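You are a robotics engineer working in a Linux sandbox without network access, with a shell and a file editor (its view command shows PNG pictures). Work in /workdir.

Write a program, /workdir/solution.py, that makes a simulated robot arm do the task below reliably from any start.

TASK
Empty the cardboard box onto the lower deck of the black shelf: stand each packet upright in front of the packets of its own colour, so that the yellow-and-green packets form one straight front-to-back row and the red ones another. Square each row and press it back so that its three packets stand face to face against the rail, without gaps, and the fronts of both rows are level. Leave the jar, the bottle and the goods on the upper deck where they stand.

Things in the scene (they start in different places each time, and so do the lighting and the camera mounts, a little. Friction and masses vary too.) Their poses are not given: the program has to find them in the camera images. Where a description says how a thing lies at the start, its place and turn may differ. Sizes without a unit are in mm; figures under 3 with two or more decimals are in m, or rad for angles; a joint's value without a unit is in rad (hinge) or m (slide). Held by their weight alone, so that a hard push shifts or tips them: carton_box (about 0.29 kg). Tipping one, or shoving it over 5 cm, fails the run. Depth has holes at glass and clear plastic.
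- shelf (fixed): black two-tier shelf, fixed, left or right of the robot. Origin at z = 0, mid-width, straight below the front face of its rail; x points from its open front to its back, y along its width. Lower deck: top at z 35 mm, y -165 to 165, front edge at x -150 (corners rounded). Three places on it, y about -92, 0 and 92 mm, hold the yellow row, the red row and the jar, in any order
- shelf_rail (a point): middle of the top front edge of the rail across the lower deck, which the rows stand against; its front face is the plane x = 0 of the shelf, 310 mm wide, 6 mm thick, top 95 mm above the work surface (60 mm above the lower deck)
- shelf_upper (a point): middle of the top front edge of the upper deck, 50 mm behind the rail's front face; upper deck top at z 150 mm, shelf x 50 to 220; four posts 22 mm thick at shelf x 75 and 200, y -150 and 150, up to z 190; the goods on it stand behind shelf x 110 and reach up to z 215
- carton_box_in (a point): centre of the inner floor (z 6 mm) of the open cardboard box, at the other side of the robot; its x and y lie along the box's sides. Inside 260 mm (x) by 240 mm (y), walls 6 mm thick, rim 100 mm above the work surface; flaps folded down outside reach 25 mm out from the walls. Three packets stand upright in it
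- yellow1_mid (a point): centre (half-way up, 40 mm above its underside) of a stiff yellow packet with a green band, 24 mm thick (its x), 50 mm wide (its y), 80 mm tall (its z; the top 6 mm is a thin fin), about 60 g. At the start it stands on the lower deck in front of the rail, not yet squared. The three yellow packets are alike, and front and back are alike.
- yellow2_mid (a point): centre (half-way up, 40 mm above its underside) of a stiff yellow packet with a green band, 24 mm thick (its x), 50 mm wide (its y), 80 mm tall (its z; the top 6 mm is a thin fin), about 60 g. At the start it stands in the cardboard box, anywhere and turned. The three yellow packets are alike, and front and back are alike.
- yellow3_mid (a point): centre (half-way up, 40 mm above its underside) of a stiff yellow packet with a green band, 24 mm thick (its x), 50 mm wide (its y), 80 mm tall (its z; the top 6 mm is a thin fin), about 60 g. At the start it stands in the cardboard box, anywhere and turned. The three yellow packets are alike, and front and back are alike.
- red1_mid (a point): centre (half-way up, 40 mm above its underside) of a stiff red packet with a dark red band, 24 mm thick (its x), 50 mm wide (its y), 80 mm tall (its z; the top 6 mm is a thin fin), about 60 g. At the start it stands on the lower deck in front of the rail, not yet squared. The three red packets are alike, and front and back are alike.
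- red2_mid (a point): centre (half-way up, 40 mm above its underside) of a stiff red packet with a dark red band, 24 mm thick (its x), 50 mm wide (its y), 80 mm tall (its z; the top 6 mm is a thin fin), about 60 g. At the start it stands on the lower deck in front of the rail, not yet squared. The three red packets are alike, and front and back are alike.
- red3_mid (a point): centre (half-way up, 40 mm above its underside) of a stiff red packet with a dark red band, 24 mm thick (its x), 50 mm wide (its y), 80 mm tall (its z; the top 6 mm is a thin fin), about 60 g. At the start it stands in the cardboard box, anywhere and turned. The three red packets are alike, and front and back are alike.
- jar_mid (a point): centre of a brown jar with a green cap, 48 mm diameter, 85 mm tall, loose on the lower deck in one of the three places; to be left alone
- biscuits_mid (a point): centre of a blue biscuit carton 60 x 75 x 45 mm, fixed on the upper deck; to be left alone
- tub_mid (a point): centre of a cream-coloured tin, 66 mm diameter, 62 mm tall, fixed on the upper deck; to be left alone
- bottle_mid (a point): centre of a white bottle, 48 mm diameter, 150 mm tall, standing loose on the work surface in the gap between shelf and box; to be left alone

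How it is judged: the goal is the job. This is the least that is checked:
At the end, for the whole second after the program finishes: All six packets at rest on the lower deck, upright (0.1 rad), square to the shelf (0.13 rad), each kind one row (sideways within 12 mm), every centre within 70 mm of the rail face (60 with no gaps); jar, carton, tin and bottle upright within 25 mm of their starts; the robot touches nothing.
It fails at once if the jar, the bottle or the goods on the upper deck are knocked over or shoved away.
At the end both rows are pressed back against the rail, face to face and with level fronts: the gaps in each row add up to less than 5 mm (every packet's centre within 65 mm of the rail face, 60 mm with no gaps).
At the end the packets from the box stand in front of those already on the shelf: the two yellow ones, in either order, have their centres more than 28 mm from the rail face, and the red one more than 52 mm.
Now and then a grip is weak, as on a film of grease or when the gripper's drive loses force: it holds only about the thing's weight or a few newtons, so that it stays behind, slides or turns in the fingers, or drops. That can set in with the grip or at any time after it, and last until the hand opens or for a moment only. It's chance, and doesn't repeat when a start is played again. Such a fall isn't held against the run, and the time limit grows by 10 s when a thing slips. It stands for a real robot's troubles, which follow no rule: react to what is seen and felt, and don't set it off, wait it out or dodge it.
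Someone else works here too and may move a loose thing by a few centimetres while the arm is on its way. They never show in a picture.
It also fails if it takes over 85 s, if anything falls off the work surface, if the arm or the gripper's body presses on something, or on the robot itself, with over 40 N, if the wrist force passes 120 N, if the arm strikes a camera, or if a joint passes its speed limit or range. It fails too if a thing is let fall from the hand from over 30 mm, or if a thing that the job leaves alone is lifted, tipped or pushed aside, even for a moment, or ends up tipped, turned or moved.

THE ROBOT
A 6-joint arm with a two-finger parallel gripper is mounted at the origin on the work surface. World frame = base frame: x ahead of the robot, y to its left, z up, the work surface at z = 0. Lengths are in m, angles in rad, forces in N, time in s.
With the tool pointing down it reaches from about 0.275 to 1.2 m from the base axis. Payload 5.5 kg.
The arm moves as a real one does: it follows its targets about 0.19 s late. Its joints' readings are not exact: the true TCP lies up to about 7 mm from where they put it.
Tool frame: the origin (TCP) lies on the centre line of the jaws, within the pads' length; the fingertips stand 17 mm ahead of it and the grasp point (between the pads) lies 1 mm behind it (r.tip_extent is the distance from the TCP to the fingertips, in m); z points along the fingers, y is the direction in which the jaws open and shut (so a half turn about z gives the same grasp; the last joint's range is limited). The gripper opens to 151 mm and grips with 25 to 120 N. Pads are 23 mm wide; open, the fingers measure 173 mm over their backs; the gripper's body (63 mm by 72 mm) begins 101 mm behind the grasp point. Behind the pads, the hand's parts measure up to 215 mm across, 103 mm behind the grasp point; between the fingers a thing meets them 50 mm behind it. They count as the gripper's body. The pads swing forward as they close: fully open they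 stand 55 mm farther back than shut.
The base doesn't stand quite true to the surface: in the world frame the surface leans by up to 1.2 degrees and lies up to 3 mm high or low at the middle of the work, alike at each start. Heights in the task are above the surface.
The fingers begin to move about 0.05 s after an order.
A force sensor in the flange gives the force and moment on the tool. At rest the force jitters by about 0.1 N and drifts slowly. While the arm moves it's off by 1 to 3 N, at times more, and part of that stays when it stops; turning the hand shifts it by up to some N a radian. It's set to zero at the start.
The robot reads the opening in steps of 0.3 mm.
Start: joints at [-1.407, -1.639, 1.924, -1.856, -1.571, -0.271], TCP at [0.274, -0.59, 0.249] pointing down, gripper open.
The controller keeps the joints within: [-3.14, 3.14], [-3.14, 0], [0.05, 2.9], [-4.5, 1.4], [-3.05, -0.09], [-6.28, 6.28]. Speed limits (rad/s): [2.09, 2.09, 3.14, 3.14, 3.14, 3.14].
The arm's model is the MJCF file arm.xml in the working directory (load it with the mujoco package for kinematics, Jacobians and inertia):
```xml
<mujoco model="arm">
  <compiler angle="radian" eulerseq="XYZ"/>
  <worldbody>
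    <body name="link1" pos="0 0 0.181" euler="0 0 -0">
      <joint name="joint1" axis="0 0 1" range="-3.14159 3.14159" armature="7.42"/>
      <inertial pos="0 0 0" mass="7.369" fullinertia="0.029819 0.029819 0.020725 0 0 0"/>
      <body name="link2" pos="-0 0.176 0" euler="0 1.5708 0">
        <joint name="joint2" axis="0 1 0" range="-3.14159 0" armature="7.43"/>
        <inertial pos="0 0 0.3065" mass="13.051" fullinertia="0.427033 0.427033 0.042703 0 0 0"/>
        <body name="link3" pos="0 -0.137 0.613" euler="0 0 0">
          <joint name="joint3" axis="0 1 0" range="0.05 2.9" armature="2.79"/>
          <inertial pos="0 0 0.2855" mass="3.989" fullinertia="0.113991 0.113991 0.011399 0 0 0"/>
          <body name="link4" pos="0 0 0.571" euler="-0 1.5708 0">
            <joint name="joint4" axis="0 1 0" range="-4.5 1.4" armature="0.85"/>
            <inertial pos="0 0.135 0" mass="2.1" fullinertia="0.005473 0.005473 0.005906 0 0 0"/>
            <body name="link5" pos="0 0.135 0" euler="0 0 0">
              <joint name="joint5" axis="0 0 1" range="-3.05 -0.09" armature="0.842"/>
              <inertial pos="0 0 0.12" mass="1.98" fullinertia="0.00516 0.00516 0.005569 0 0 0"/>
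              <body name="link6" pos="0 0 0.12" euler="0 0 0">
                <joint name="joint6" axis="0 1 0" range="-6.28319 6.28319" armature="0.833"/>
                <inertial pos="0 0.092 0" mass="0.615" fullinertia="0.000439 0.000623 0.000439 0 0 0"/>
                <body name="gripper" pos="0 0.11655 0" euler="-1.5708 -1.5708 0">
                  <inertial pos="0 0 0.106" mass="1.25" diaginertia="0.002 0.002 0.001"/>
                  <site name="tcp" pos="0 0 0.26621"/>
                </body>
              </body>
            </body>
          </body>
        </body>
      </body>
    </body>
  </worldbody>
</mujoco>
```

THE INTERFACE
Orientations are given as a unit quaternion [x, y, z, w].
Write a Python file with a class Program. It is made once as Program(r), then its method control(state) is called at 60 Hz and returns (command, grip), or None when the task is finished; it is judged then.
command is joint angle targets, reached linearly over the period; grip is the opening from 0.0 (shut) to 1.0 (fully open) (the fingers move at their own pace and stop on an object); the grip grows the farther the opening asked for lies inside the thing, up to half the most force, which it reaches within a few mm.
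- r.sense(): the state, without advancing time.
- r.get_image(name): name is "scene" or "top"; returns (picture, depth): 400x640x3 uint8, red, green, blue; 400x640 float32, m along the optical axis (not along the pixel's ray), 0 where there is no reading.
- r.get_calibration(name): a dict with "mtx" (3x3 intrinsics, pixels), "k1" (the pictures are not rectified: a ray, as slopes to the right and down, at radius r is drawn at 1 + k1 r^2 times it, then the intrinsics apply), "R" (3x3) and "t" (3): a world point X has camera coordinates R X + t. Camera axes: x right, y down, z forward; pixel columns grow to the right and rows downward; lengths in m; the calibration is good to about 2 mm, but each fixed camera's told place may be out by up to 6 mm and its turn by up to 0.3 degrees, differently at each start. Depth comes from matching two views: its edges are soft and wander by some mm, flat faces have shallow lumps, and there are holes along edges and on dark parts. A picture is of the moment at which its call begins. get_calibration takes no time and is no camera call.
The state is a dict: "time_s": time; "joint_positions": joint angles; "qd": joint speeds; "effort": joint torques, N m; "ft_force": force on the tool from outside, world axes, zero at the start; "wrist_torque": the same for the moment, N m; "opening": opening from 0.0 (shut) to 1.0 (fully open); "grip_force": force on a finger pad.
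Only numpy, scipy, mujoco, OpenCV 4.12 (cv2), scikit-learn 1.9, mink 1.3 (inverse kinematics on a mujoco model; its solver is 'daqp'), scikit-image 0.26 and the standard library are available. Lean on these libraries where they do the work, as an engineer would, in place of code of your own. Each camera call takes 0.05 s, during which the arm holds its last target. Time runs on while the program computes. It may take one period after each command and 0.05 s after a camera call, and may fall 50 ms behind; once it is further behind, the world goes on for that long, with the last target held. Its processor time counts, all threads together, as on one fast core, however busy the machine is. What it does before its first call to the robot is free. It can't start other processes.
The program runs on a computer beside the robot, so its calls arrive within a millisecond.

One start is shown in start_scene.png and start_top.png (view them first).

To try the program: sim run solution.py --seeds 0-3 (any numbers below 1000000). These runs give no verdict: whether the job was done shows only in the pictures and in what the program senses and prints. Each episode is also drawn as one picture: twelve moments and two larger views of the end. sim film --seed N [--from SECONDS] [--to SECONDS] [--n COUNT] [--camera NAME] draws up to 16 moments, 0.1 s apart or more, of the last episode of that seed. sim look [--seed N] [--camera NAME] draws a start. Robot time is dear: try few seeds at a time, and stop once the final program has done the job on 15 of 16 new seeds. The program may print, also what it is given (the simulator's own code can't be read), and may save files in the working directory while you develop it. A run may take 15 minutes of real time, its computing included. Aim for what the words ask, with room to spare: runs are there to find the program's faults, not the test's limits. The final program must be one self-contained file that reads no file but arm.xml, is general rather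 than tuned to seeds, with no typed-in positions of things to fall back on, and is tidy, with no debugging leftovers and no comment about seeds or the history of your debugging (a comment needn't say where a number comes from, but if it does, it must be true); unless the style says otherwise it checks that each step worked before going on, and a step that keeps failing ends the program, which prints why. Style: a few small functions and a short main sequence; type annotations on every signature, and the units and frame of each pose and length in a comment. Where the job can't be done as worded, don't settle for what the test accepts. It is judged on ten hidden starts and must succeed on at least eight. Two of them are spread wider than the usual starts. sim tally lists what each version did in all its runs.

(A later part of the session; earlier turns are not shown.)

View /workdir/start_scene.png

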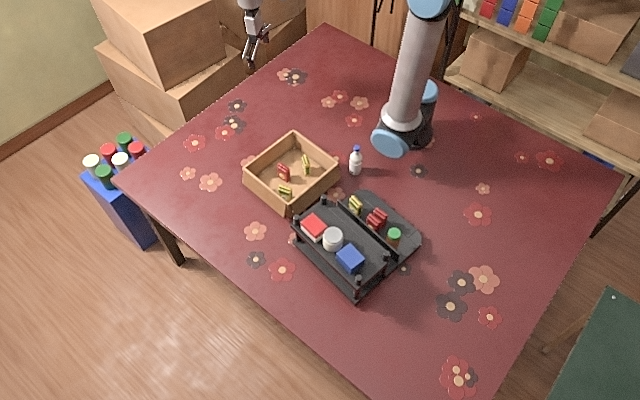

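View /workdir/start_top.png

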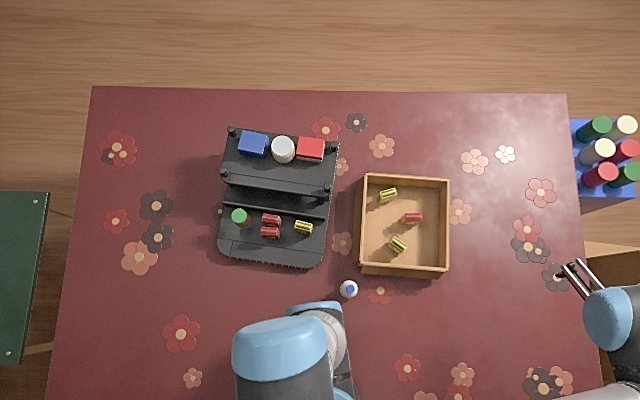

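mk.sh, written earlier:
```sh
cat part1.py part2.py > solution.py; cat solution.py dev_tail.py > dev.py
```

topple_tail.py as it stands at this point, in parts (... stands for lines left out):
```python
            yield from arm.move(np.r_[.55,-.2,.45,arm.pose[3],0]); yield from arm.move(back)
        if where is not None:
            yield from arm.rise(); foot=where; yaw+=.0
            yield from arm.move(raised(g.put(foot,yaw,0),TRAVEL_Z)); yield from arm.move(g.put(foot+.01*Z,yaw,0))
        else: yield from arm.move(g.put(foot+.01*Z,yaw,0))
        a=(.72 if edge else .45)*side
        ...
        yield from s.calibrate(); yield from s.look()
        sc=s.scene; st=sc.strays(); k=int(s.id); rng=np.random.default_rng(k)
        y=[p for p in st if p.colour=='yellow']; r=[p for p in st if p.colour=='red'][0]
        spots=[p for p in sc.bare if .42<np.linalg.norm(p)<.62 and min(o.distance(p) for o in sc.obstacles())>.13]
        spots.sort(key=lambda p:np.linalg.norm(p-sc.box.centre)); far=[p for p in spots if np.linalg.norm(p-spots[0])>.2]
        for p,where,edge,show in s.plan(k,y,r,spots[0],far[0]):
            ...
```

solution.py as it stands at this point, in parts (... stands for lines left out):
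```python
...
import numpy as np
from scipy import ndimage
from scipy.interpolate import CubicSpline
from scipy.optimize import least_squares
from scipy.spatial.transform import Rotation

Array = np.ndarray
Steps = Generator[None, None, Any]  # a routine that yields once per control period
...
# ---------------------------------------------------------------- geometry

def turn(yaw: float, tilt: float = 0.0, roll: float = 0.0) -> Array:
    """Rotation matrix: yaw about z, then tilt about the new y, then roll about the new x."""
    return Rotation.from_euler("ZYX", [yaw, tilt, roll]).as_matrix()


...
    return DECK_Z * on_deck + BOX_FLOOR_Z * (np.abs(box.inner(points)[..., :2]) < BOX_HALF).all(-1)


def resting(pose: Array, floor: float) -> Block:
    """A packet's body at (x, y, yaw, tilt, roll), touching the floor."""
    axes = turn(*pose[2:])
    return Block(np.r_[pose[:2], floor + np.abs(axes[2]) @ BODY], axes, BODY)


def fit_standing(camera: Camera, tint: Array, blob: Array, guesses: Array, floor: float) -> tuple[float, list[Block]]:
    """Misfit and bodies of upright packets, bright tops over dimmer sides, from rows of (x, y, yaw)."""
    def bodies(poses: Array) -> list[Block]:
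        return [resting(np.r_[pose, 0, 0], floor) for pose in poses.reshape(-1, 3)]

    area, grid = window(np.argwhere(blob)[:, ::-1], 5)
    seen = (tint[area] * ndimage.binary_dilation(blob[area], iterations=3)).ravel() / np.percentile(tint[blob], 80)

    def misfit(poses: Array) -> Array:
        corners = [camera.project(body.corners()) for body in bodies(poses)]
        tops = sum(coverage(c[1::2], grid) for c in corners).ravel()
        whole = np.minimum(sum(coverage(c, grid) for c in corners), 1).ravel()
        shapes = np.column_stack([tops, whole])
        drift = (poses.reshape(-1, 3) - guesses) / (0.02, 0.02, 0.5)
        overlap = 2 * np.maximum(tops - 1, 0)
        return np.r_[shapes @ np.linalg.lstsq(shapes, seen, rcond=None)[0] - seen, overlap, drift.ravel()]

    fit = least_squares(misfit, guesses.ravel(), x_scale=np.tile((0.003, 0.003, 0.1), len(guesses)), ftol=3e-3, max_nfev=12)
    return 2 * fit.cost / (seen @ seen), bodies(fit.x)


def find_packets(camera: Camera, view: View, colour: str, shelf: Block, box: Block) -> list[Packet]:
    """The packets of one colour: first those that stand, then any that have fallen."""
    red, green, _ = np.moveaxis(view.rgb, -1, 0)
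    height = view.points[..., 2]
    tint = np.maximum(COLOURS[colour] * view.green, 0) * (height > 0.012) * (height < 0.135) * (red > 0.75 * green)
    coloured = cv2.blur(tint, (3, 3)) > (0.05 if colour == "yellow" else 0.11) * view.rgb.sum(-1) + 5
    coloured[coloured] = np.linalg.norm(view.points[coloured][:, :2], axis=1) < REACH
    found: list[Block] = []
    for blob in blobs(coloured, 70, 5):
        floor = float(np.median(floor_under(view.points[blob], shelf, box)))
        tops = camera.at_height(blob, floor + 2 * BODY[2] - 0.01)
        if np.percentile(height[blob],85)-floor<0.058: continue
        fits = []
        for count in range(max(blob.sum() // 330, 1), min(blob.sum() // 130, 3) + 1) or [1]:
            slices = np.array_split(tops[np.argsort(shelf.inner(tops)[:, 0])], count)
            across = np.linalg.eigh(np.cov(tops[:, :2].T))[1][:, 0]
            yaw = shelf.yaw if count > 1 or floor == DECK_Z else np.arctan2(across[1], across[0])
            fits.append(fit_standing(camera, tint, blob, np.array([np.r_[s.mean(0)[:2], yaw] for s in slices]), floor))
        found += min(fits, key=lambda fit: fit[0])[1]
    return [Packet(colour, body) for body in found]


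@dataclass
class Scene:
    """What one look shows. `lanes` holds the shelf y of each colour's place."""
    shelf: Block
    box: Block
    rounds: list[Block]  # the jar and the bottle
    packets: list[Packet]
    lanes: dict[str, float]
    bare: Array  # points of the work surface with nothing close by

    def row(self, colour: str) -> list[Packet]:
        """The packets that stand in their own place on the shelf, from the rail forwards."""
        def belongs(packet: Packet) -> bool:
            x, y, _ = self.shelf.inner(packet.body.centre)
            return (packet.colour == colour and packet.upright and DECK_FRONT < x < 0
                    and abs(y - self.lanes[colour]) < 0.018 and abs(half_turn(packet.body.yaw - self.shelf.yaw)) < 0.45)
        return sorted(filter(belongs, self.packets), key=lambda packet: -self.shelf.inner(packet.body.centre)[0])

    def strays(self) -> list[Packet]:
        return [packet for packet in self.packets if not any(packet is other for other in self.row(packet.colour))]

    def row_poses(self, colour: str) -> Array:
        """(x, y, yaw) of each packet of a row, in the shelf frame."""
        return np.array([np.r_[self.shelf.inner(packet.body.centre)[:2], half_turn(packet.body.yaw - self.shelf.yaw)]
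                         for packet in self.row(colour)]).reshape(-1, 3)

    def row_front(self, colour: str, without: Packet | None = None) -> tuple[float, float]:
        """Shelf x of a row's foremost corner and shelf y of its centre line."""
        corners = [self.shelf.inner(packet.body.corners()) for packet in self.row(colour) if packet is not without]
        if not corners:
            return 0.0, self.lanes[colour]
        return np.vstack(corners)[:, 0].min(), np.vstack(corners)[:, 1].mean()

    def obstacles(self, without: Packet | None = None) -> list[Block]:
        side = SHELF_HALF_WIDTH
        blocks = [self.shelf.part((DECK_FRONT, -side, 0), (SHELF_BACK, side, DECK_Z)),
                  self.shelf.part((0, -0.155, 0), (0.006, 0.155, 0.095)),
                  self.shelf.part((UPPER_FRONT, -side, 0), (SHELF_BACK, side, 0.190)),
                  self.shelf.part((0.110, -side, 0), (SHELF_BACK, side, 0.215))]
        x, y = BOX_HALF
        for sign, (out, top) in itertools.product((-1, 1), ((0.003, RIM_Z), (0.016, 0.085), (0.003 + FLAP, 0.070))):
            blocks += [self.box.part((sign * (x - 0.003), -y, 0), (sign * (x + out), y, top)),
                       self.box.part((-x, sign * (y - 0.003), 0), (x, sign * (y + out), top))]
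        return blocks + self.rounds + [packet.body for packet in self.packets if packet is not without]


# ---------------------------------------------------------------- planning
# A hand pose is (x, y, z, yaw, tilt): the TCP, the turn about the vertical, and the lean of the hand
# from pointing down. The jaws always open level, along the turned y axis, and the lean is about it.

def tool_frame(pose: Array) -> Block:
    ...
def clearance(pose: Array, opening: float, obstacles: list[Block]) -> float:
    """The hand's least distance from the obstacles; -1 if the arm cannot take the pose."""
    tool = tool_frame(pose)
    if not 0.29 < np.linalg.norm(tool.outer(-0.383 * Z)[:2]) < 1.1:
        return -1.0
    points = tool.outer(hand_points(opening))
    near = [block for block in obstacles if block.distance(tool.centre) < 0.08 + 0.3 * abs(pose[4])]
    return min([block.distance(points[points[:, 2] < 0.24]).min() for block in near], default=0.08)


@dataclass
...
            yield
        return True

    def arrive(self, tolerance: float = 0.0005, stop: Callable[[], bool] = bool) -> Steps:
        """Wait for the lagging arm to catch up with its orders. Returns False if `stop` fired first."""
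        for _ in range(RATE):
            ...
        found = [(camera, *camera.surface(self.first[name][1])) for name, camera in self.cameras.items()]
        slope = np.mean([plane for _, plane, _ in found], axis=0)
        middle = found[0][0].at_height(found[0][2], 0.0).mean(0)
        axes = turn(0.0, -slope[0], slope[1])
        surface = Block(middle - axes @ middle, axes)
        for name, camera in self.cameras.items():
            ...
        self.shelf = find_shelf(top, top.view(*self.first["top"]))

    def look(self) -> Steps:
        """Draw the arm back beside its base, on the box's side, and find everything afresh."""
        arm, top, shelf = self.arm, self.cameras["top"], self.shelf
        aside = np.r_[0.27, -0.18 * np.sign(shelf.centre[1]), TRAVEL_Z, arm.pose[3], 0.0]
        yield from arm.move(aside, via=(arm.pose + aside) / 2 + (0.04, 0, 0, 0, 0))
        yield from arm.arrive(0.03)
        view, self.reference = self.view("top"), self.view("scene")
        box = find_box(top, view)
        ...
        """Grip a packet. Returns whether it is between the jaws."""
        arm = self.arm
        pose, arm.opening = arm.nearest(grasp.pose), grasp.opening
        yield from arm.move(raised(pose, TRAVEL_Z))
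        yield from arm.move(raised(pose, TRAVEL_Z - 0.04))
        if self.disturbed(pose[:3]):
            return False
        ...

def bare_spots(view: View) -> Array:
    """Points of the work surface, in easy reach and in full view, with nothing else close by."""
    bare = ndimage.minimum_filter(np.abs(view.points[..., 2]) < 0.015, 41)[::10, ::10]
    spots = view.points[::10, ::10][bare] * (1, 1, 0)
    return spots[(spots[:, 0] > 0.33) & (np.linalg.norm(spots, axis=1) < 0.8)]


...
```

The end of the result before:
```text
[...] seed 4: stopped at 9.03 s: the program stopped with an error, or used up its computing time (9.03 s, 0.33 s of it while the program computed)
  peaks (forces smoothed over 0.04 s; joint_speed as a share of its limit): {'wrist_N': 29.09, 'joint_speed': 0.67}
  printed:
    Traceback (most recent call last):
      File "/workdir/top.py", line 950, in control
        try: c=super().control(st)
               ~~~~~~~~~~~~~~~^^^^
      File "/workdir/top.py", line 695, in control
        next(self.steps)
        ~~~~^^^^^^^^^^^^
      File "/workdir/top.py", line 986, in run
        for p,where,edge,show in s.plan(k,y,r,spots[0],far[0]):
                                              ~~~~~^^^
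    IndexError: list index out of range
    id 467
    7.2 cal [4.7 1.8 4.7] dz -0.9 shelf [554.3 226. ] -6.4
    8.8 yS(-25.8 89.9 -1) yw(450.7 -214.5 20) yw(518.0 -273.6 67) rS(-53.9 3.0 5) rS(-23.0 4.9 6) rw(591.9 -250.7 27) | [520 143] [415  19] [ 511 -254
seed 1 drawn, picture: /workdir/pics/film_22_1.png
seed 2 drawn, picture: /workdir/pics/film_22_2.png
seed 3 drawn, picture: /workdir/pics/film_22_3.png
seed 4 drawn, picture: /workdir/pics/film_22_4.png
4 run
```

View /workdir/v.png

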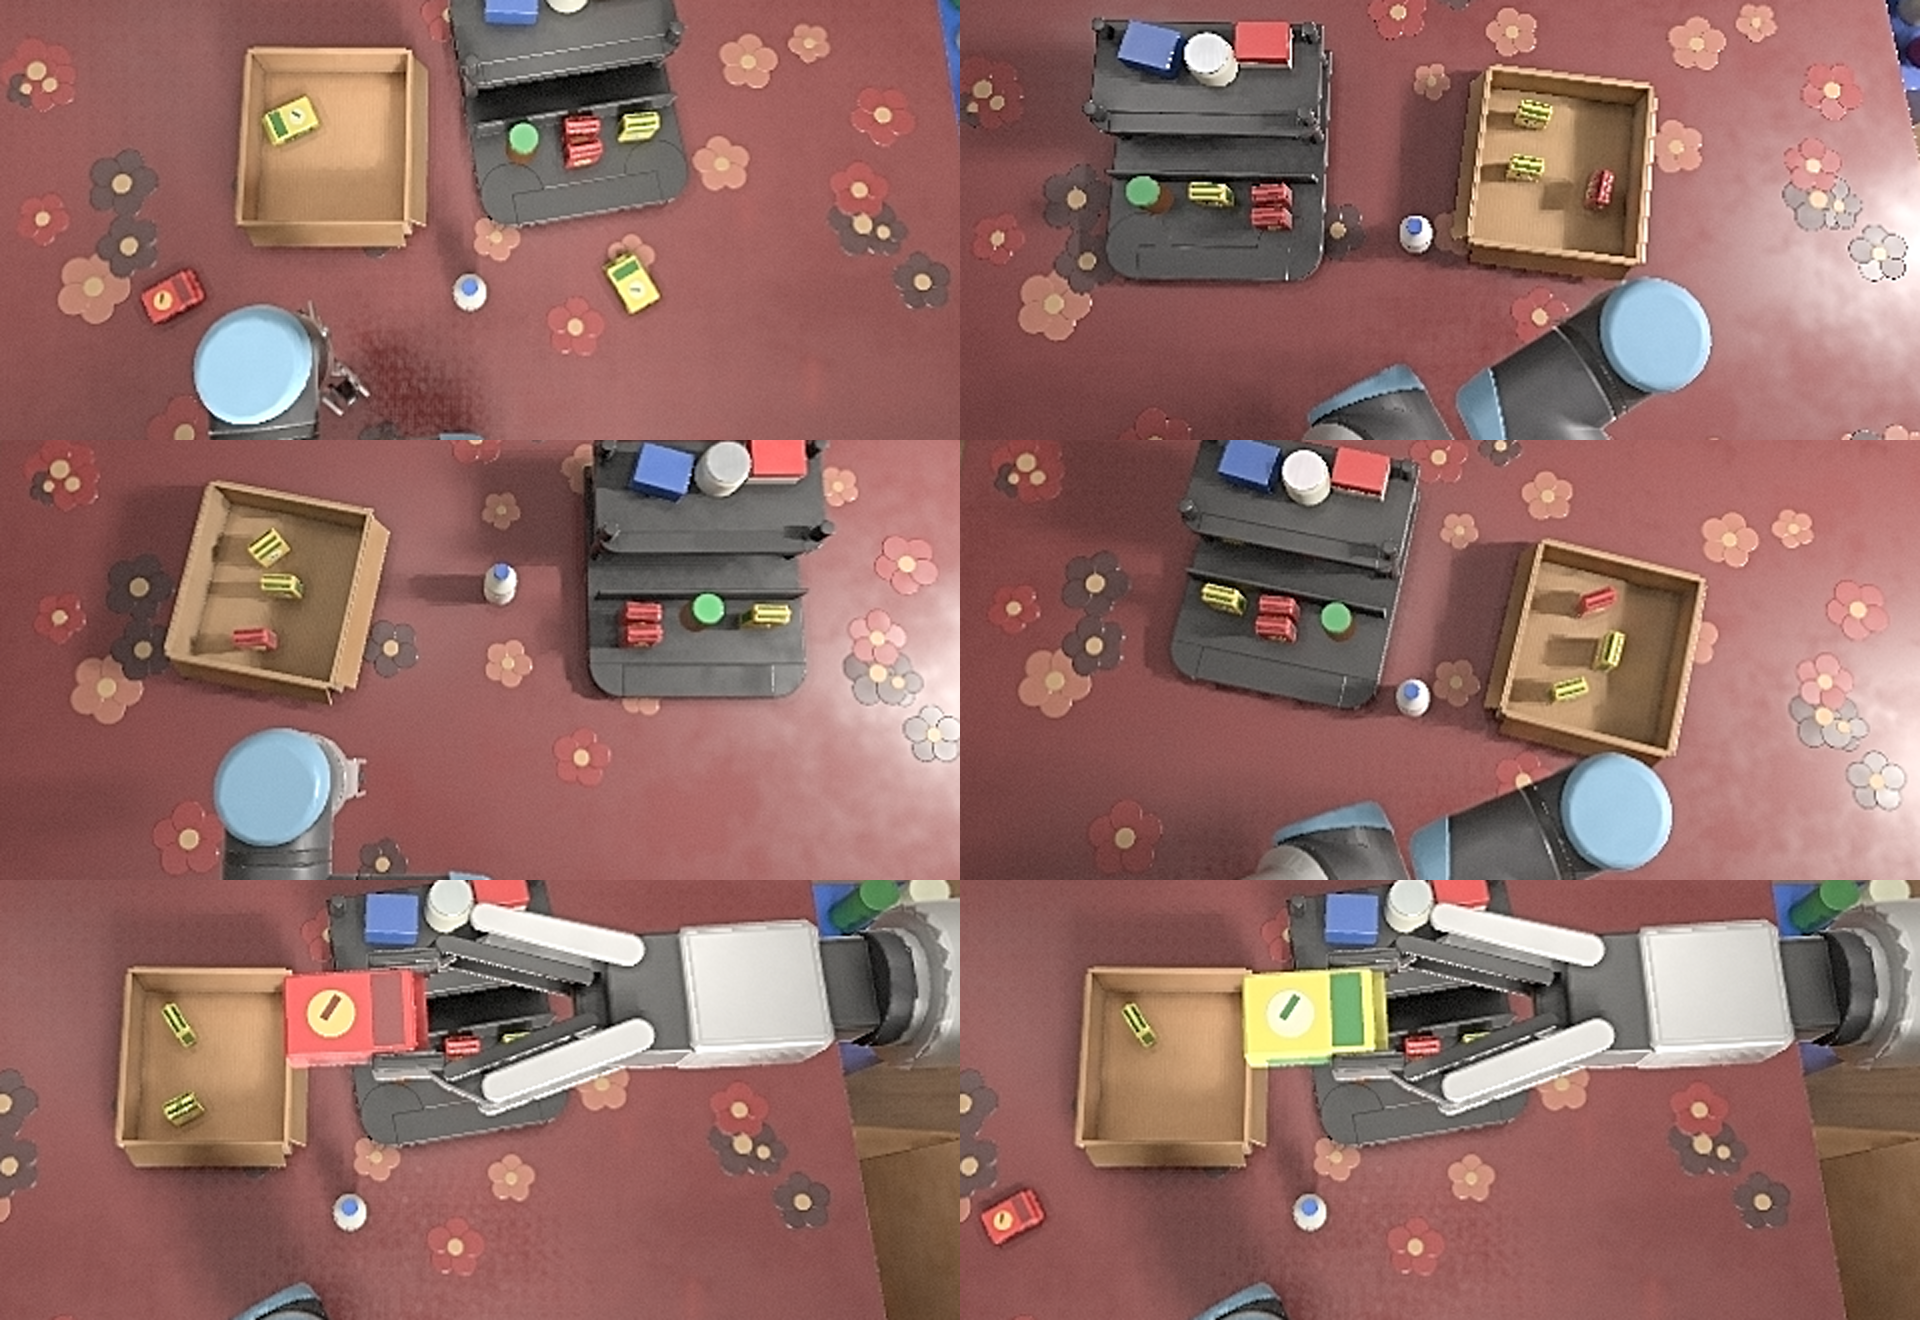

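```bash
cd /workdir; python - <<'E'
s=open('part1.py').read()
a=s.index("def resting")
s=s[:a]+'''def resting(pose: Array, floor: float) -> Block:
    """A packet's body at (x, y, yaw, tilt, roll, lift), its lowest corner `lift` above the floor."""
    axes = turn(*pose[2:5])
    return Block(np.r_[pose[:2], floor + pose[5] + np.abs(axes[2]) @ BODY], axes, BODY)


@dataclass
class Patch:
    """A patch of one packet colour in the top camera's view, over a floor of known height."""
    camera: Camera
    view: View
    mask: Array
    tint: Array
    floor: float

    def guess(self, mask: Array, count: int, along: Array, tilt: float = 0.0, roll: float = 0.0) -> list[Array]:
        """Rough poses of `count` packets that share the masked pixels, one behind the other `along`."""
        height = resting(np.array([0, 0, 0, tilt, roll, 0]), self.floor).corners()[:, 2].max() - 0.008
        tops = self.camera.at_height(mask, height)
        short = np.linalg.eigh(np.cov(tops[:, :2].T))[1][:, 0] if count == 1 else along
        yaw = np.arctan2(short[1], short[0]) + np.pi / 2 * (tilt != 0)
        return [np.r_[piece.mean(0)[:2], yaw, tilt, roll, 0] for piece in np.array_split(tops[np.argsort(tops @ along)], count)]

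    def fit(self, guesses: list[Array]) -> tuple[float, list[Block]]:
        """Misfit and bodies of the packets that best draw the patch: bright upper faces, dimmer sides, and heights."""
        area, grid = window(np.argwhere(self.mask)[:, ::-1], 5)
        mask, start = self.mask[area], np.array(guesses)
        seen = (self.tint[area] * ndimage.binary_dilation(mask, iterations=3)).ravel() / np.percentile(self.tint[self.mask], 75)
        core = ndimage.binary_erosion(mask, iterations=2)
        rays, heights = self.camera.rays[area][core], self.view.points[area][core][:, 2]
        leaning = np.abs(np.sin(2 * start[:, 3])) > 0.1
        free = np.column_stack([np.ones((len(start), 3), bool), leaning, np.zeros_like(leaning), leaning])
        scale = np.broadcast_to((0.003, 0.003, 0.1, 0.1, 0.1, 0.001), start.shape)[free]

        def bodies(change: Array) -> list[Block]:
            poses = start.copy()
            poses[free] += change * scale
            return [resting(pose, self.floor) for pose in poses]

        def misfit(change: Array) -> Array:
            tops, whole, drawn = 0.0, 0.0, self.floor
            for body in bodies(change):
                corners, up = self.camera.project(body.corners()), np.abs(body.axes[2]).argmax()
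                outline = coverage(corners, grid)
                tops, whole = tops + coverage(corners[SIGNS[:, up] * body.axes[2, up] > 0], grid), whole + outline
                local = rays @ body.axes
                entry = ((-np.sign(local) * BODY - body.inner(self.camera.frame.centre)) / (local + 1e-9)).max(1)
                above = np.maximum(self.camera.frame.centre[2] + entry * rays[:, 2] - self.floor, 0)
                drawn = np.maximum(drawn, self.floor + above * outline[core])
            shapes = np.column_stack([tops.ravel(), np.minimum(whole, 1).ravel()])
            colour = shapes @ nnls(shapes, seen)[0] - seen
            return np.r_[colour, 2 * np.maximum(tops - 1, 0).ravel(), (drawn - heights) / 0.06, 0.15 * change]

        fit = least_squares(misfit, np.zeros(free.sum()), ftol=3e-3, max_nfev=15)
        return 2 * fit.cost / (seen @ seen), bodies(fit.x)

    def explain(self, along: Array) -> tuple[float, list[Block]]:
        """The best fit of up to three upright packets or, if that is poor, of one fallen among others."""
        size, tall = self.mask.sum(), self.mask & (self.view.points[..., 2] > self.floor + 0.058)
        counts = [n for n in (1, 2, 3) if 130 * (n - 1) < size < 150 + 220 * n] or [3]
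        fits = [self.fit(self.guess(self.mask, n, along)) for n in counts]
        if min(cost for cost, _ in fits) > POOR_FIT:
            low = blobs(self.mask & ~ndimage.binary_dilation(tall, iterations=3), 40)
            for tilt, roll in ((np.pi / 2, 0), (np.pi / 2, np.pi / 2), (0.8, 0), (-0.8, 0)):
                fits.append(self.fit(self.guess(self.mask, 1, along, tilt, roll)))
                for n in (1, 2) if low and tall.sum() > 40 and size > 400 else ():
                    fits.append(self.fit(self.guess(tall, n, along) + self.guess(low[0], 1, along, tilt, roll)))
        self.costs=[round(c,3) for c,_ in fits]
        return min(fits, key=lambda fit: fit[0])

    def fin_forward(self, body: Block) -> Block:
        """A fallen body turned so that z points at the fin: faces are darker near it, narrow sides far from it."""
        up = np.abs(body.axes[2, :2]).argmax()
        face = np.sign(body.axes[2, up]) * BODY[up] * np.eye(3)[up]
        ends = [self.camera.project(body.outer(face + np.outer(side * np.linspace(0.015, 0.028, 5), Z))) for side in (1, -1)]
        ahead, behind = (ndimage.map_coordinates(self.view.rgb.sum(-1), end.T[::-1], order=1).mean() for end in ends)
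        self.ends=round(ahead),round(behind)
        return body if (ahead < behind) == (up == 0) else Block(body.centre, body.axes * (1, -1, -1), BODY)


def find_packets(camera: Camera, view: View, colour: str, shelf: Block, box: Block) -> list[Packet]:
    """The packets of one colour. The table is red too, so off the shelf and box only what is raised counts."""
    red, green, _ = np.moveaxis(view.rgb, -1, 0)
    height = view.points[..., 2]
    floor = floor_under(view.points, shelf, box)
    tint = np.maximum(COLOURS[colour] * view.green, 0) * ((height > 0.012) | (floor > 0)) * (height < 0.135)
    coloured = cv2.blur(tint, (3, 3)) > (0.05 if colour == "yellow" else 0.11) * view.rgb.sum(-1) + 5
    coloured &= np.hypot(view.points[..., 0], view.points[..., 1]) < REACH
    found = []
    for mask in blobs(ndimage.binary_fill_holes(coloured), 70, 5):
        if np.median(red[mask] / green[mask]) < 0.75:
            continue  # the jar's cap
        patch = Patch(camera, view, mask, tint, float(np.median(floor[mask])))
        cost, bodies = patch.explain(shelf.axes[:, 0])
        found += [(cost, body if body.axes[2, 2] > 0.95 else patch.fin_forward(body)) for body in bodies]
        if DEBUG: print('   ',colour,mask.sum(),patch.costs,getattr(patch,'ends',''))
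    return [Packet(colour, body) for cost, body in sorted(found, key=lambda item: item[0])[:3] if cost < 0.4]
'''
s=s.replace("import least_squares","import least_squares, nnls").replace("COLOURS =","DEBUG=False\nPOOR_FIT = 0.10  # share of a colour patch that upright packets may leave unexplained\nCOLOURS =",1)
s=s.replace('''    return Rotation.from_euler("ZYX", [yaw, tilt, roll]).as_matrix()''','''    return cv2.Rodrigues(yaw * Z)[0] @ cv2.Rodrigues(tilt * Y)[0] @ cv2.Rodrigues(roll * X)[0]''').replace("from scipy.spatial.transform import Rotation\n","").replace("then roll about the new x","then roll about the new z").replace("cv2.Rodrigues(roll * X)","cv2.Rodrigues(roll * Z)")
open('part1.py','w').write(s)
s=open('part2.py').read()
s=s.replace("axes = turn(0.0, -slope[0], slope[1])","axes = cv2.Rodrigues(np.array([slope[1], -slope[0], 0.0]))[0]")
s=s.replace('''        aside = np.r_[0.27, -0.18 * np.sign(shelf.centre[1]), TRAVEL_Z, arm.pose[3], 0.0]
        yield from arm.move(aside, via=(arm.pose + aside) / 2 + (0.04, 0, 0, 0, 0))
''','''        yield from arm.swing(np.r_[PARK, arm.pose[3], 0.0])
''').replace("beside its base, on the box's side,","beside its base")
s=s.replace('''        yield from arm.move(raised(pose, TRAVEL_Z))
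        yield from arm.move(raised(pose, TRAVEL_Z - 0.04))''','''        yield from arm.swing(raised(pose, TRAVEL_Z))
        yield from arm.move(raised(pose, TRAVEL_Z - 0.04))''')
s=s.replace('''    def arrive(''','''    def swing(self, goal: Array) -> Steps:
        """Move to a pose, bowing outwards if the straight way passes too close to the base."""
        vias = [(self.pose + goal) / 2 + (bow, 0, 0, 0, 0) for bow in np.linspace(0, 0.4, 9)]
        wide = (via for via in vias if np.linalg.norm(curve(self.pose, via, goal, 20)[:, :2], axis=1).min() > 0.31)
        yield from self.move(goal, via=next(wide, vias[2]))

    def arrive(''')
s=s.replace('''ndimage.minimum_filter(np.abs(view.points[..., 2]) < 0.015, 41)[::10, ::10]''','''cv2.blur(np.float32(np.abs(view.points[..., 2]) > 0.015), (41, 41))[::10, ::10] < 0.005''').replace("spots[(spots[:, 0] > 0.33) & (np.linalg.norm(spots, axis=1) < 0.8)]","spots[(spots[:, 0] > 0.28) & (np.abs(np.linalg.norm(spots, axis=1) - 0.6) < 0.23)]")
s=s.replace('''    if not 0.29 < np.linalg.norm(tool.outer(-0.383 * Z)[:2]) < 1.1:
        return -1.0
    points = tool.outer(hand_points(opening))
''','''    points = tool.outer(hand_points(opening))
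    if points[:, 2].min() < 0.001 or not 0.29 < np.linalg.norm(tool.outer(-0.383 * Z)[:2]) < 1.1:
        return -1.0
''')
open('part2.py','w').write(s)
s=open('part1.py').read()
s=s.replace("SQUEEZE =","PARK = (0.22, 0.24, TRAVEL_Z)  # TCP position at which the arm hides nothing from the cameras\nSQUEEZE =")
open('part1.py','w').write(s)
s=open('topple_tail.py').read()
s=s.replace(".42<np.linalg.norm(p)<.62 and min(o.distance(p) for o in sc.obstacles())>.13",".42<np.linalg.norm(p)<.75 and min(o.distance(p) for o in sc.obstacles())>.11").replace("yield from arm.move(raised(g.put(foot,yaw,0),TRAVEL_Z))","yield from arm.swing(raised(g.put(foot,yaw,0),TRAVEL_Z))")
open('topple_tail.py','w').write(s)
E
cat > tf.py <<'E'
import pickle,sys,time,solution
from solution import *
solution.DEBUG=True
np.set_printoptions(precision=1,suppress=True,linewidth=160)
def draw(im,cam,b,S,o,col):
    P=lambda x:((cam.project(x)-o+.5)*S-.5).astype(int);c=P(b.corners())
    for i,j in itertools.combinations(range(8),2):
        if (SIGNS[i]!=SIGNS[j]).sum()==1: cv2.line(im,c[i],c[j],col,1,cv2.LINE_AA)
    cv2.circle(im,P(b.outer(.045*Z)),4,(255,255,255),-1)
T=[]
for arg in sys.argv[1:]:
  name,_,idx=arg.partition(':');d=pickle.load(open(f'data/{name}.pkl','rb'))
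  cam=Camera(d['cal']['top']);cam.settle(Block(*d['frames']['top']),d['pics'][0][3][1]);sh=Block(*d['shelf'])
  L=[p for p in d['pics'] if p[1]=='top' and p[2]=='look']
  for t,n,tag,(im,dp) in (L if not idx else [L[int(i)] for i in idx.split(',')]):
    t0=time.time();v=cam.view(im,dp);bx=find_box(cam,v);P=[p for c in COLOURS for p in find_packets(cam,v,c,sh,bx)]
    print(name,round(t,1),'%.2fs'%(time.time()-t0),' '.join('%s(%.1f %.1f %.0f|%.0f %.0f)'%(p.colour[0],*sh.inner(p.body.centre)[:2]*1e3,np.degrees(half_turn(p.body.yaw-sh.yaw)),np.degrees(np.arccos(p.body.axes[2,2])),p.body.corners()[:,2].min()*1e3) for p in P))
    for p in P:
        if not p.upright:
            o=cam.project(p.body.centre).astype(int)-30;a=cv2.getRectSubPix(im[...,::-1].copy(),(60,60),tuple(o+29.5));a=cv2.resize(a,None,fx=5.3,fy=5.3,interpolation=cv2.INTER_CUBIC)
            for q in P: draw(a,cam,q.body,5.3,o,(255,255,0))
            cv2.putText(a,f'{name} {t:.0f}',(5,18),0,.6,(255,255,255));T.append(a)
if T:
  while len(T)%6:T.append(T[0]*0)
  cv2.imwrite('v.png',np.vstack([np.hstack(T[i:i+6]) for i in range(0,len(T),6)]))
E
sh mk.sh; export OMP_NUM_THREADS=1; python tf.py r387 rf072; cat solution.py dev_tail.py topple_tail.py > top.py; sim run top.py --seeds 2-4 | cut -c1-200; for i in 441 289 467; do cp data/r$i.pkl data/rf$i.pkl; done; python tf.py rf072:-1 rf441:-1 rf289:-1 rf467:-1
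```

View /workdir/v.png

```text
    yellow 299 [np.float64(0.089), np.float64(0.346), np.float64(0.573)] 
    yellow 198 [np.float64(0.095), np.float64(0.283)] 
    yellow 193 [np.float64(0.026), np.float64(0.239)] 
    red 506 [np.float64(0.05), np.float64(0.146)] 
    red 127 [np.float64(0.064)] 
r387 8.9 0.35s y(-62.4 -522.2 23|0 6) y(-27.5 -2.1 8|0 35) y(84.2 -533.7 69|0 6) r(-61.5 -89.0 4|0 35) r(-28.8 -89.3 6|0 35) r(32.6 -455.7 83|0 6)
    yellow 570 [np.float64(0.079), np.float64(0.228)] 
    yellow 197 [np.float64(0.099), np.float64(0.275)] 
    red 493 [np.float64(0.045), np.float64(0.131)] 
    red 127 [np.float64(0.056)] 
r387 19.6 0.28s y(-59.6 -1.1 -7|0 35) y(-29.5 -1.4 11|0 35) y(83.8 -533.9 69|0 6) r(-62.2 -90.2 3|0 35) r(-29.5 -89.7 5|0 35) r(32.6 -455.7 83|0 6)
    yellow 566 [np.float64(0.075), np.float64(0.228)] 
    yellow 204 [np.float64(0.083), np.float64(0.254)] 
    red 685 [np.float64(0.036)] 
r387 30.4 0.27s y(-58.7 -2.2 -1|0 35) y(-29.6 -2.2 13|0 35) y(84.4 -534.4 70|0 6) r(-89.3 -90.6 0|0 35) r(-62.4 -89.4 3|0 35) r(-28.3 -89.9 6|0 35)
    yellow 834 [np.float64(0.059)] 
    red 690 [np.float64(0.036)] 
r387 42.4 0.21s y(-88.8 -4.4 1|0 35) y(-61.6 -2.6 -3|0 35) y(-30.3 -2.3 14|0 35) r(-89.3 -90.7 1|0 35) r(-62.7 -88.9 3|0 35) r(-28.5 -89.4 7|0 35)
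    yellow 762 [np.float64(0.057)] 
    yellow 297 [np.float64(0.497), np.float64(0.304), np.float64(0.52), np.float64(1.111), np.float64(0.93), np.float64(0.255), np.float64(0.75)] (440, 436)
    red 590 [np.float64(0.034)] 
r387 55.8 0.36s y(-57.0 -1.4 0|0 35) y(-33.1 -1.1 -1|0 35) y(-9.4 -3.6 -2|0 35) r(-56.7 -89.4 -1|0 35) r(-32.9 -91.6 -1|0 35) r(-9.1 -90.9 -2|0 35)
    yellow 351 [np.float64(0.115), np.float64(0.321), np.float64(0.519), np.float64(0.47), np.float64(0.298), np.float64(0.34), np.float64(0.29)] 
    yellow 278 [np.float64(0.363), np.float64(0.228), np.float64(0.447), np.float64(1.212), np.float64(0.927), np.float64(0.627), np.float64(0.465)] 
    yellow 230 [np.float64(0.068), np.float64(0.195)] 
    yellow 207 [np.float64(0.107), np.float64(0.295), np.float64(0.612), np.float64(0.105), np.float64(0.441), np.float64(0.449)] (533, 449)
    red 460 [np.float64(0.089), np.float64(0.152)] 
    red 139 [np.float64(0.044), np.float64(0.19)] 
rf072 9.6 0.61s y(-36.7 433.2 20|0 6) y(94.6 422.4 70|90 6) y(-32.9 -90.3 -1|0 35) r(22.6 336.0 -66|0 6) r(-56.7 -2.2 1|0 35) r(-22.1 -4.6 -2|0 35)
    yellow 346 [np.float64(0.118), np.float64(0.327), np.float64(0.522), np.float64(0.446), np.float64(0.282), np.float64(0.277), np.float64(0.291)] 
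    yellow 280 [np.float64(0.369), np.float64(0.242), np.float64(0.461), np.float64(1.228), np.float64(0.934), np.float64(0.64), np.float64(0.481)] 
    yellow 231 [np.float64(0.108), np.float64(0.331), np.float64(0.623), np.float64(0.317), np.float64(0.372), np.float64(0.373)] 
    yellow 207 [np.float64(0.042), np.float64(0.224)] 
    red 466 [np.float64(0.834), np.float64(0.875), np.float64(0.219), np.float64(0.534), np.float64(0.223), np.float64(0.224)] (326, 493)
    red 457 [np.float64(0.078), np.float64(0.115)] 
rf072 24.4 0.71s y(96.9 422.8 -67|0 6) y(-35.3 434.7 24|0 6) y(-34.3 -90.7 -2|0 35) r(-56.2 -1.2 1|0 35) r(-22.5 -3.4 -2|0 35) r(-162.8 661.7 -66|90 0)
    yellow 400 [np.float64(0.642), np.float64(0.627), np.float64(0.087), np.float64(0.38), np.float64(0.091), np.float64(0.091)] (439, 646)
    yellow 351 [np.float64(0.138), np.float64(0.341), np.float64(0.543), np.float64(0.496), np.float64(0.339), np.float64(0.204), np.float64(0.315)] 
    yellow 279 [np.float64(0.404), np.float64(0.207), np.float64(0.43), np.float64(1.204), np.float64(0.955), np.float64(0.571), np.float64(0.474)] 
    yellow 208 [np.float64(0.063), np.float64(0.255)] 
    red 483 [np.float64(0.838), np.float64(0.922), np.float64(0.205), np.float64(0.544), np.float64(0.208), np.float64(0.21)] (321, 490)
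    red 462 [np.float64(0.089), np.float64(0.152)] 
rf072 39.5 0.68s y(97.2 422.7 -65|0 6) y(-259.4 -42.8 20|90 0) y(-32.1 -90.3 0|0 35) r(-55.2 -3.1 -1|0 35) r(-21.9 -5.4 -5|0 35) r(-163.4 661.6 -65|90 0)
    yellow 479 [np.float64(0.612), np.float64(0.801), np.float64(0.057), np.float64(0.28), np.float64(0.058), np.float64(0.066)] (603, 371)
    yellow 412 [np.float64(0.67), np.float64(0.663), np.float64(0.092), np.float64(0.361), np.float64(0.096), np.float64(0.096)] (416, 654)
    yellow 352 [np.float64(0.095), np.float64(0.279), np.float64(0.471)] 
    yellow 278 [np.float64(0.389), np.float64(0.187), np.float64(0.42), np.float64(1.236), np.float64(0.99), np.float64(0.61), np.float64(0.458)] 
    red 461 [np.float64(0.081), np.float64(0.139)] 
    red 432 [np.float64(0.863), np.float64(0.891), np.float64(0.23), np.float64(0.571), np.float64(0.236), np.float64(0.236)] (323, 491)
rf072 46.4 0.83s y(80.9 443.1 -75|90 6) y(-262.0 -42.6 23|90 0) y(-33.2 -90.5 -3|0 35) r(-57.1 -2.0 3|0 35) r(-22.8 -3.5 -0|0 35) r(-162.1 661.2 -67|90 0)
seed 2: ran (36.38 s, 1.82 s of it while the program computed)
  peaks (forces smoothed over 0.04 s; joint_speed as a share of its limit): {'wrist_N': 40.54, 'joint_speed': 0.68}
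  printed:
    id 441
    7.2 cal [-6.8  2.1 -0.7] dz -1.1 shelf [557.8 318.7] -6.2
    8.1 yS(-25.5 -0.7 -3) yw(537.8 -159.5 -14) yw(621.9 -181.5 -18) rS(-58.3 -92.2 5) rS(-25.8 -91.8 7) rw(493.6 -270.2 74) | [541 411] [448  22] [ 533 -206]
    12.6   pick yellow [ 537.8 -159.5   69.1] tilt -0.00 open 44 room 0.0 gap 21.6 F 61 True
    18.3 yS(-25.1 -1.2 -4) yw(621.7 -181.3 -19) yw!90(508.2 -435.8 -59) rS(-59.4 -92.6 3) rS(-25.9 -92.1 7) rw(493.6 -269.9 73) | [539 412] [447  24] [ 533 -206]
    22.9   pick yellow [ 621.9 -181.5   66. ] tilt 0.00 open 70 room 0.0 gap 48.4 F 63 True
    26.6 yS(-25.0 -1.5 -5) yw!90(508.2 -436.2 -59) yw!90(588.3 -168.5 -21) rS(-59.3 -92.4 4) rS(-25.6 -92.0 5) rw(493.7 -270.2 74) | [539 411] [447  22] [ 533 -206]
    31.0   pick red [ 493.6 -270.2   66. ] tilt -0.00 open 70 room 0.0 gap 48.4 F 62 True
    34.5 yS(-25.8 -2.2 -3) yw!90(508.2 -436.3 -59) yw!90(588.4 -168.5 -21) rS(-59.4 -92.5 3) rS(-26.3 -92.4 7) rw!90(507.7 -234.2 71) | [539 412] [447  22] [ 533 -206]
    end 35.1
seed 3: ran (39.2 s, 1.87 s of it while the program computed)
  peaks (forces smoothed over 0.04 s; joint_speed as a share of its limit): {'wrist_N': 22.12, 'joint_speed': 0.67}
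  printed:
    id 289
    9.2 cal [-0.6  7.1  0.6] dz -2.2 shelf [ 556.  -334.2] 1.5
    11.0 yS(-30.5 -90.9 -2) yw(618.2 335.4 41) yw(558.6 310.2 -2) rw(474.3 345.7 5) rS(-58.0 94.8 -6) rS(-28.7 94.6 -5) | [ 531 -327] [568 -26] [553 310]
         changed 6
    15.0   pick red [474.3 345.7  69.1] tilt 0.00 open 44 room 0.0 gap 21.6 F 61 True
    21.0 yS(-30.5 -91.1 -2) yw(559.4 311.0 -2) yw(617.6 334.8 40) rS(-57.4 93.9 -10) rS(-29.9 94.6 -6) rw!90(427.0 -10.2 -37) | [ 531 -329] [569 -24] [553 310]
    24.8   pick yellow [558.6 310.2  66. ] tilt -0.00 open 70 room 0.0 gap 48.4 F 63 True
    30.1 yS(-30.4 -90.1 -1) yw(619.2 336.2 39) yw!90(472.3 597.9 3) rS(-57.8 94.8 -6) rS(-29.1 95.0 -4) rw!90(426.5 -11.7 -40) | [ 531 -328] [567 -25] [553 310]
    34.0   pick yellow [618.2 335.4  66. ] tilt -0.00 open 70 room 0.0 gap 48.4 F 63 True
    37.3 yS(-31.2 -90.3 -3) yw(618.3 335.1 37) yw!99(470.9 597.5 6) rS(-59.5 95.0 -2) rS(-30.1 95.4 -1) rw!90(427.0 -10.9 -46) | [ 531 -328] [570 -26] [553 311]
    end 37.9
seed 4: ran (35.91 s, 2.24 s of it while the program computed)
  peaks (forces smoothed over 0.04 s; joint_speed as a share of its limit): {'wrist_N': 29.08, 'joint_speed': 0.66}
  printed:
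    id 467
    7.2 cal [4.6 1.5 5.5] dz -0.9 shelf [554.4 226. ] -6.3
    8.0 yw(450.9 -215.0 20) yS(-26.4 87.5 -4) yw(517.8 -273.7 73) rw(593.5 -252.0 22) rS(-52.9 3.3 6) rS(-23.5 6.0 4) | [520 142] [416  19] [ 520 -256]
    12.3   pick yellow [ 450.9 -215.    66. ] tilt -0.00 open 70 room 0.0 gap 48.4 F 62 True
    15.8 yw(517.7 -275.3 77) yw!94(484.7 -205.1 19) yS(-26.1 87.2 -3) rS(-52.9 3.2 8) rS(-23.6 5.3 5) rw(593.5 -252.0 22) | [520 142] [416  19] [ 520 -256]
    20.3   pick yellow [ 517.8 -273.7   66. ] tilt -0.00 open 70 room 0.0 gap 49.5 F 61 True
    1 yellow packets were seen instead of 3
    28.1   pick red [ 593.5 -252.    66. ] tilt -0.00 open 70 room 0.0 gap 48.4 F 63 True
    1 yellow packets were seen instead of 3
    end 34.6
seed 2 drawn, picture: /workdir/pics/film_25_2.png
seed 3 drawn, picture: /workdir/pics/film_25_3.png
seed 4 drawn, picture: /workdir/pics/film_25_4.png
3 run
    yellow 479 [np.float64(0.612), np.float64(0.801), np.float64(0.057), np.float64(0.28), np.float64(0.058), np.float64(0.066)] (603, 371)
    yellow 412 [np.float64(0.67), np.float64(0.663), np.float64(0.092), np.float64(0.361), np.float64(0.096), np.float64(0.096)] (416, 654)
    yellow 352 [np.float64(0.095), np.float64(0.279), np.float64(0.471)] 
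    yellow 278 [np.float64(0.389), np.float64(0.187), np.float64(0.42), np.float64(1.236), np.float64(0.99), np.float64(0.61), np.float64(0.458)] 
    red 461 [np.float64(0.081), np.float64(0.139)] 
    red 432 [np.float64(0.863), np.float64(0.891), np.float64(0.23), np.float64(0.571), np.float64(0.236), np.float64(0.236)] (323, 491)
rf072 46.4 0.76s y(80.9 443.1 -75|90 6) y(-262.0 -42.6 23|90 0) y(-33.2 -90.5 -3|0 35) r(-57.1 -2.0 3|0 35) r(-22.8 -3.5 -0|0 35) r(-162.1 661.2 -67|90 0)
    yellow 441 [np.float64(0.45), np.float64(0.602), np.float64(0.077), np.float64(0.422), np.float64(0.081), np.float64(0.081)] (598, 384)
    yellow 254 [np.float64(0.046), np.float64(0.217)] 
    yellow 185 [np.float64(0.311), np.float64(0.352), np.float64(0.54), np.float64(0.056), np.float64(0.407), np.float64(0.452)] (507, 510)
    red 452 [np.float64(0.718), np.float64(0.907), np.float64(0.183), np.float64(0.542), np.float64(0.196), np.float64(0.184)] (475, 373)
    red 442 [np.float64(0.049), np.float64(0.14)] 
rf441 34.5 0.49s y(-25.8 -2.2 -3|0 35) y(31.9 -756.0 -53|90 0) y(82.9 -481.1 -15|90 6) r(-59.4 -92.5 3|0 35) r(-26.3 -92.4 7|0 35) r(9.7 -555.1 77|90 6)
    yellow 349 [np.float64(0.516), np.float64(0.629), np.float64(0.636), np.float64(0.131), np.float64(0.248), np.float64(0.135), np.float64(0.131)] (539, 313)
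    yellow 250 [np.float64(0.05), np.float64(0.259)] 
    yellow 214 [np.float64(0.07), np.float64(0.208)] 
    red 447 [np.float64(0.066), np.float64(0.168)] 
    red 266 [np.float64(0.573), np.float64(0.275), np.float64(0.499), np.float64(0.407), np.float64(0.152), np.float64(0.346), np.float64(0.366)] (419, 382)
rf289 37.3 0.54s y(-31.2 -90.3 -3|0 35) y(80.0 667.4 36|0 6) y(-60.5 933.7 4|99 -6) r(-59.5 95.0 -2|0 35) r(-30.1 95.4 -1|0 35) r(-120.4 326.6 -48|90 0)
    yellow 949 [np.float64(0.553), np.float64(0.546), np.float64(0.676), np.float64(0.522), np.float64(0.535)] (475, 405)
    yellow 273 [np.float64(0.053), np.float64(0.236), np.float64(0.443)] 
    red 477 [np.float64(0.042), np.float64(0.122)] 
    red 426 [np.float64(0.614), np.float64(0.605), np.float64(0.266), np.float64(0.417), np.float64(0.247), np.float64(0.252)] (453, 622)
rf467 33.8 0.62s y(-26.1 89.0 -2|0 35) r(-52.3 4.2 7|0 35) r(-23.3 7.0 6|0 35) r(97.6 -731.5 38|74 -7)
```

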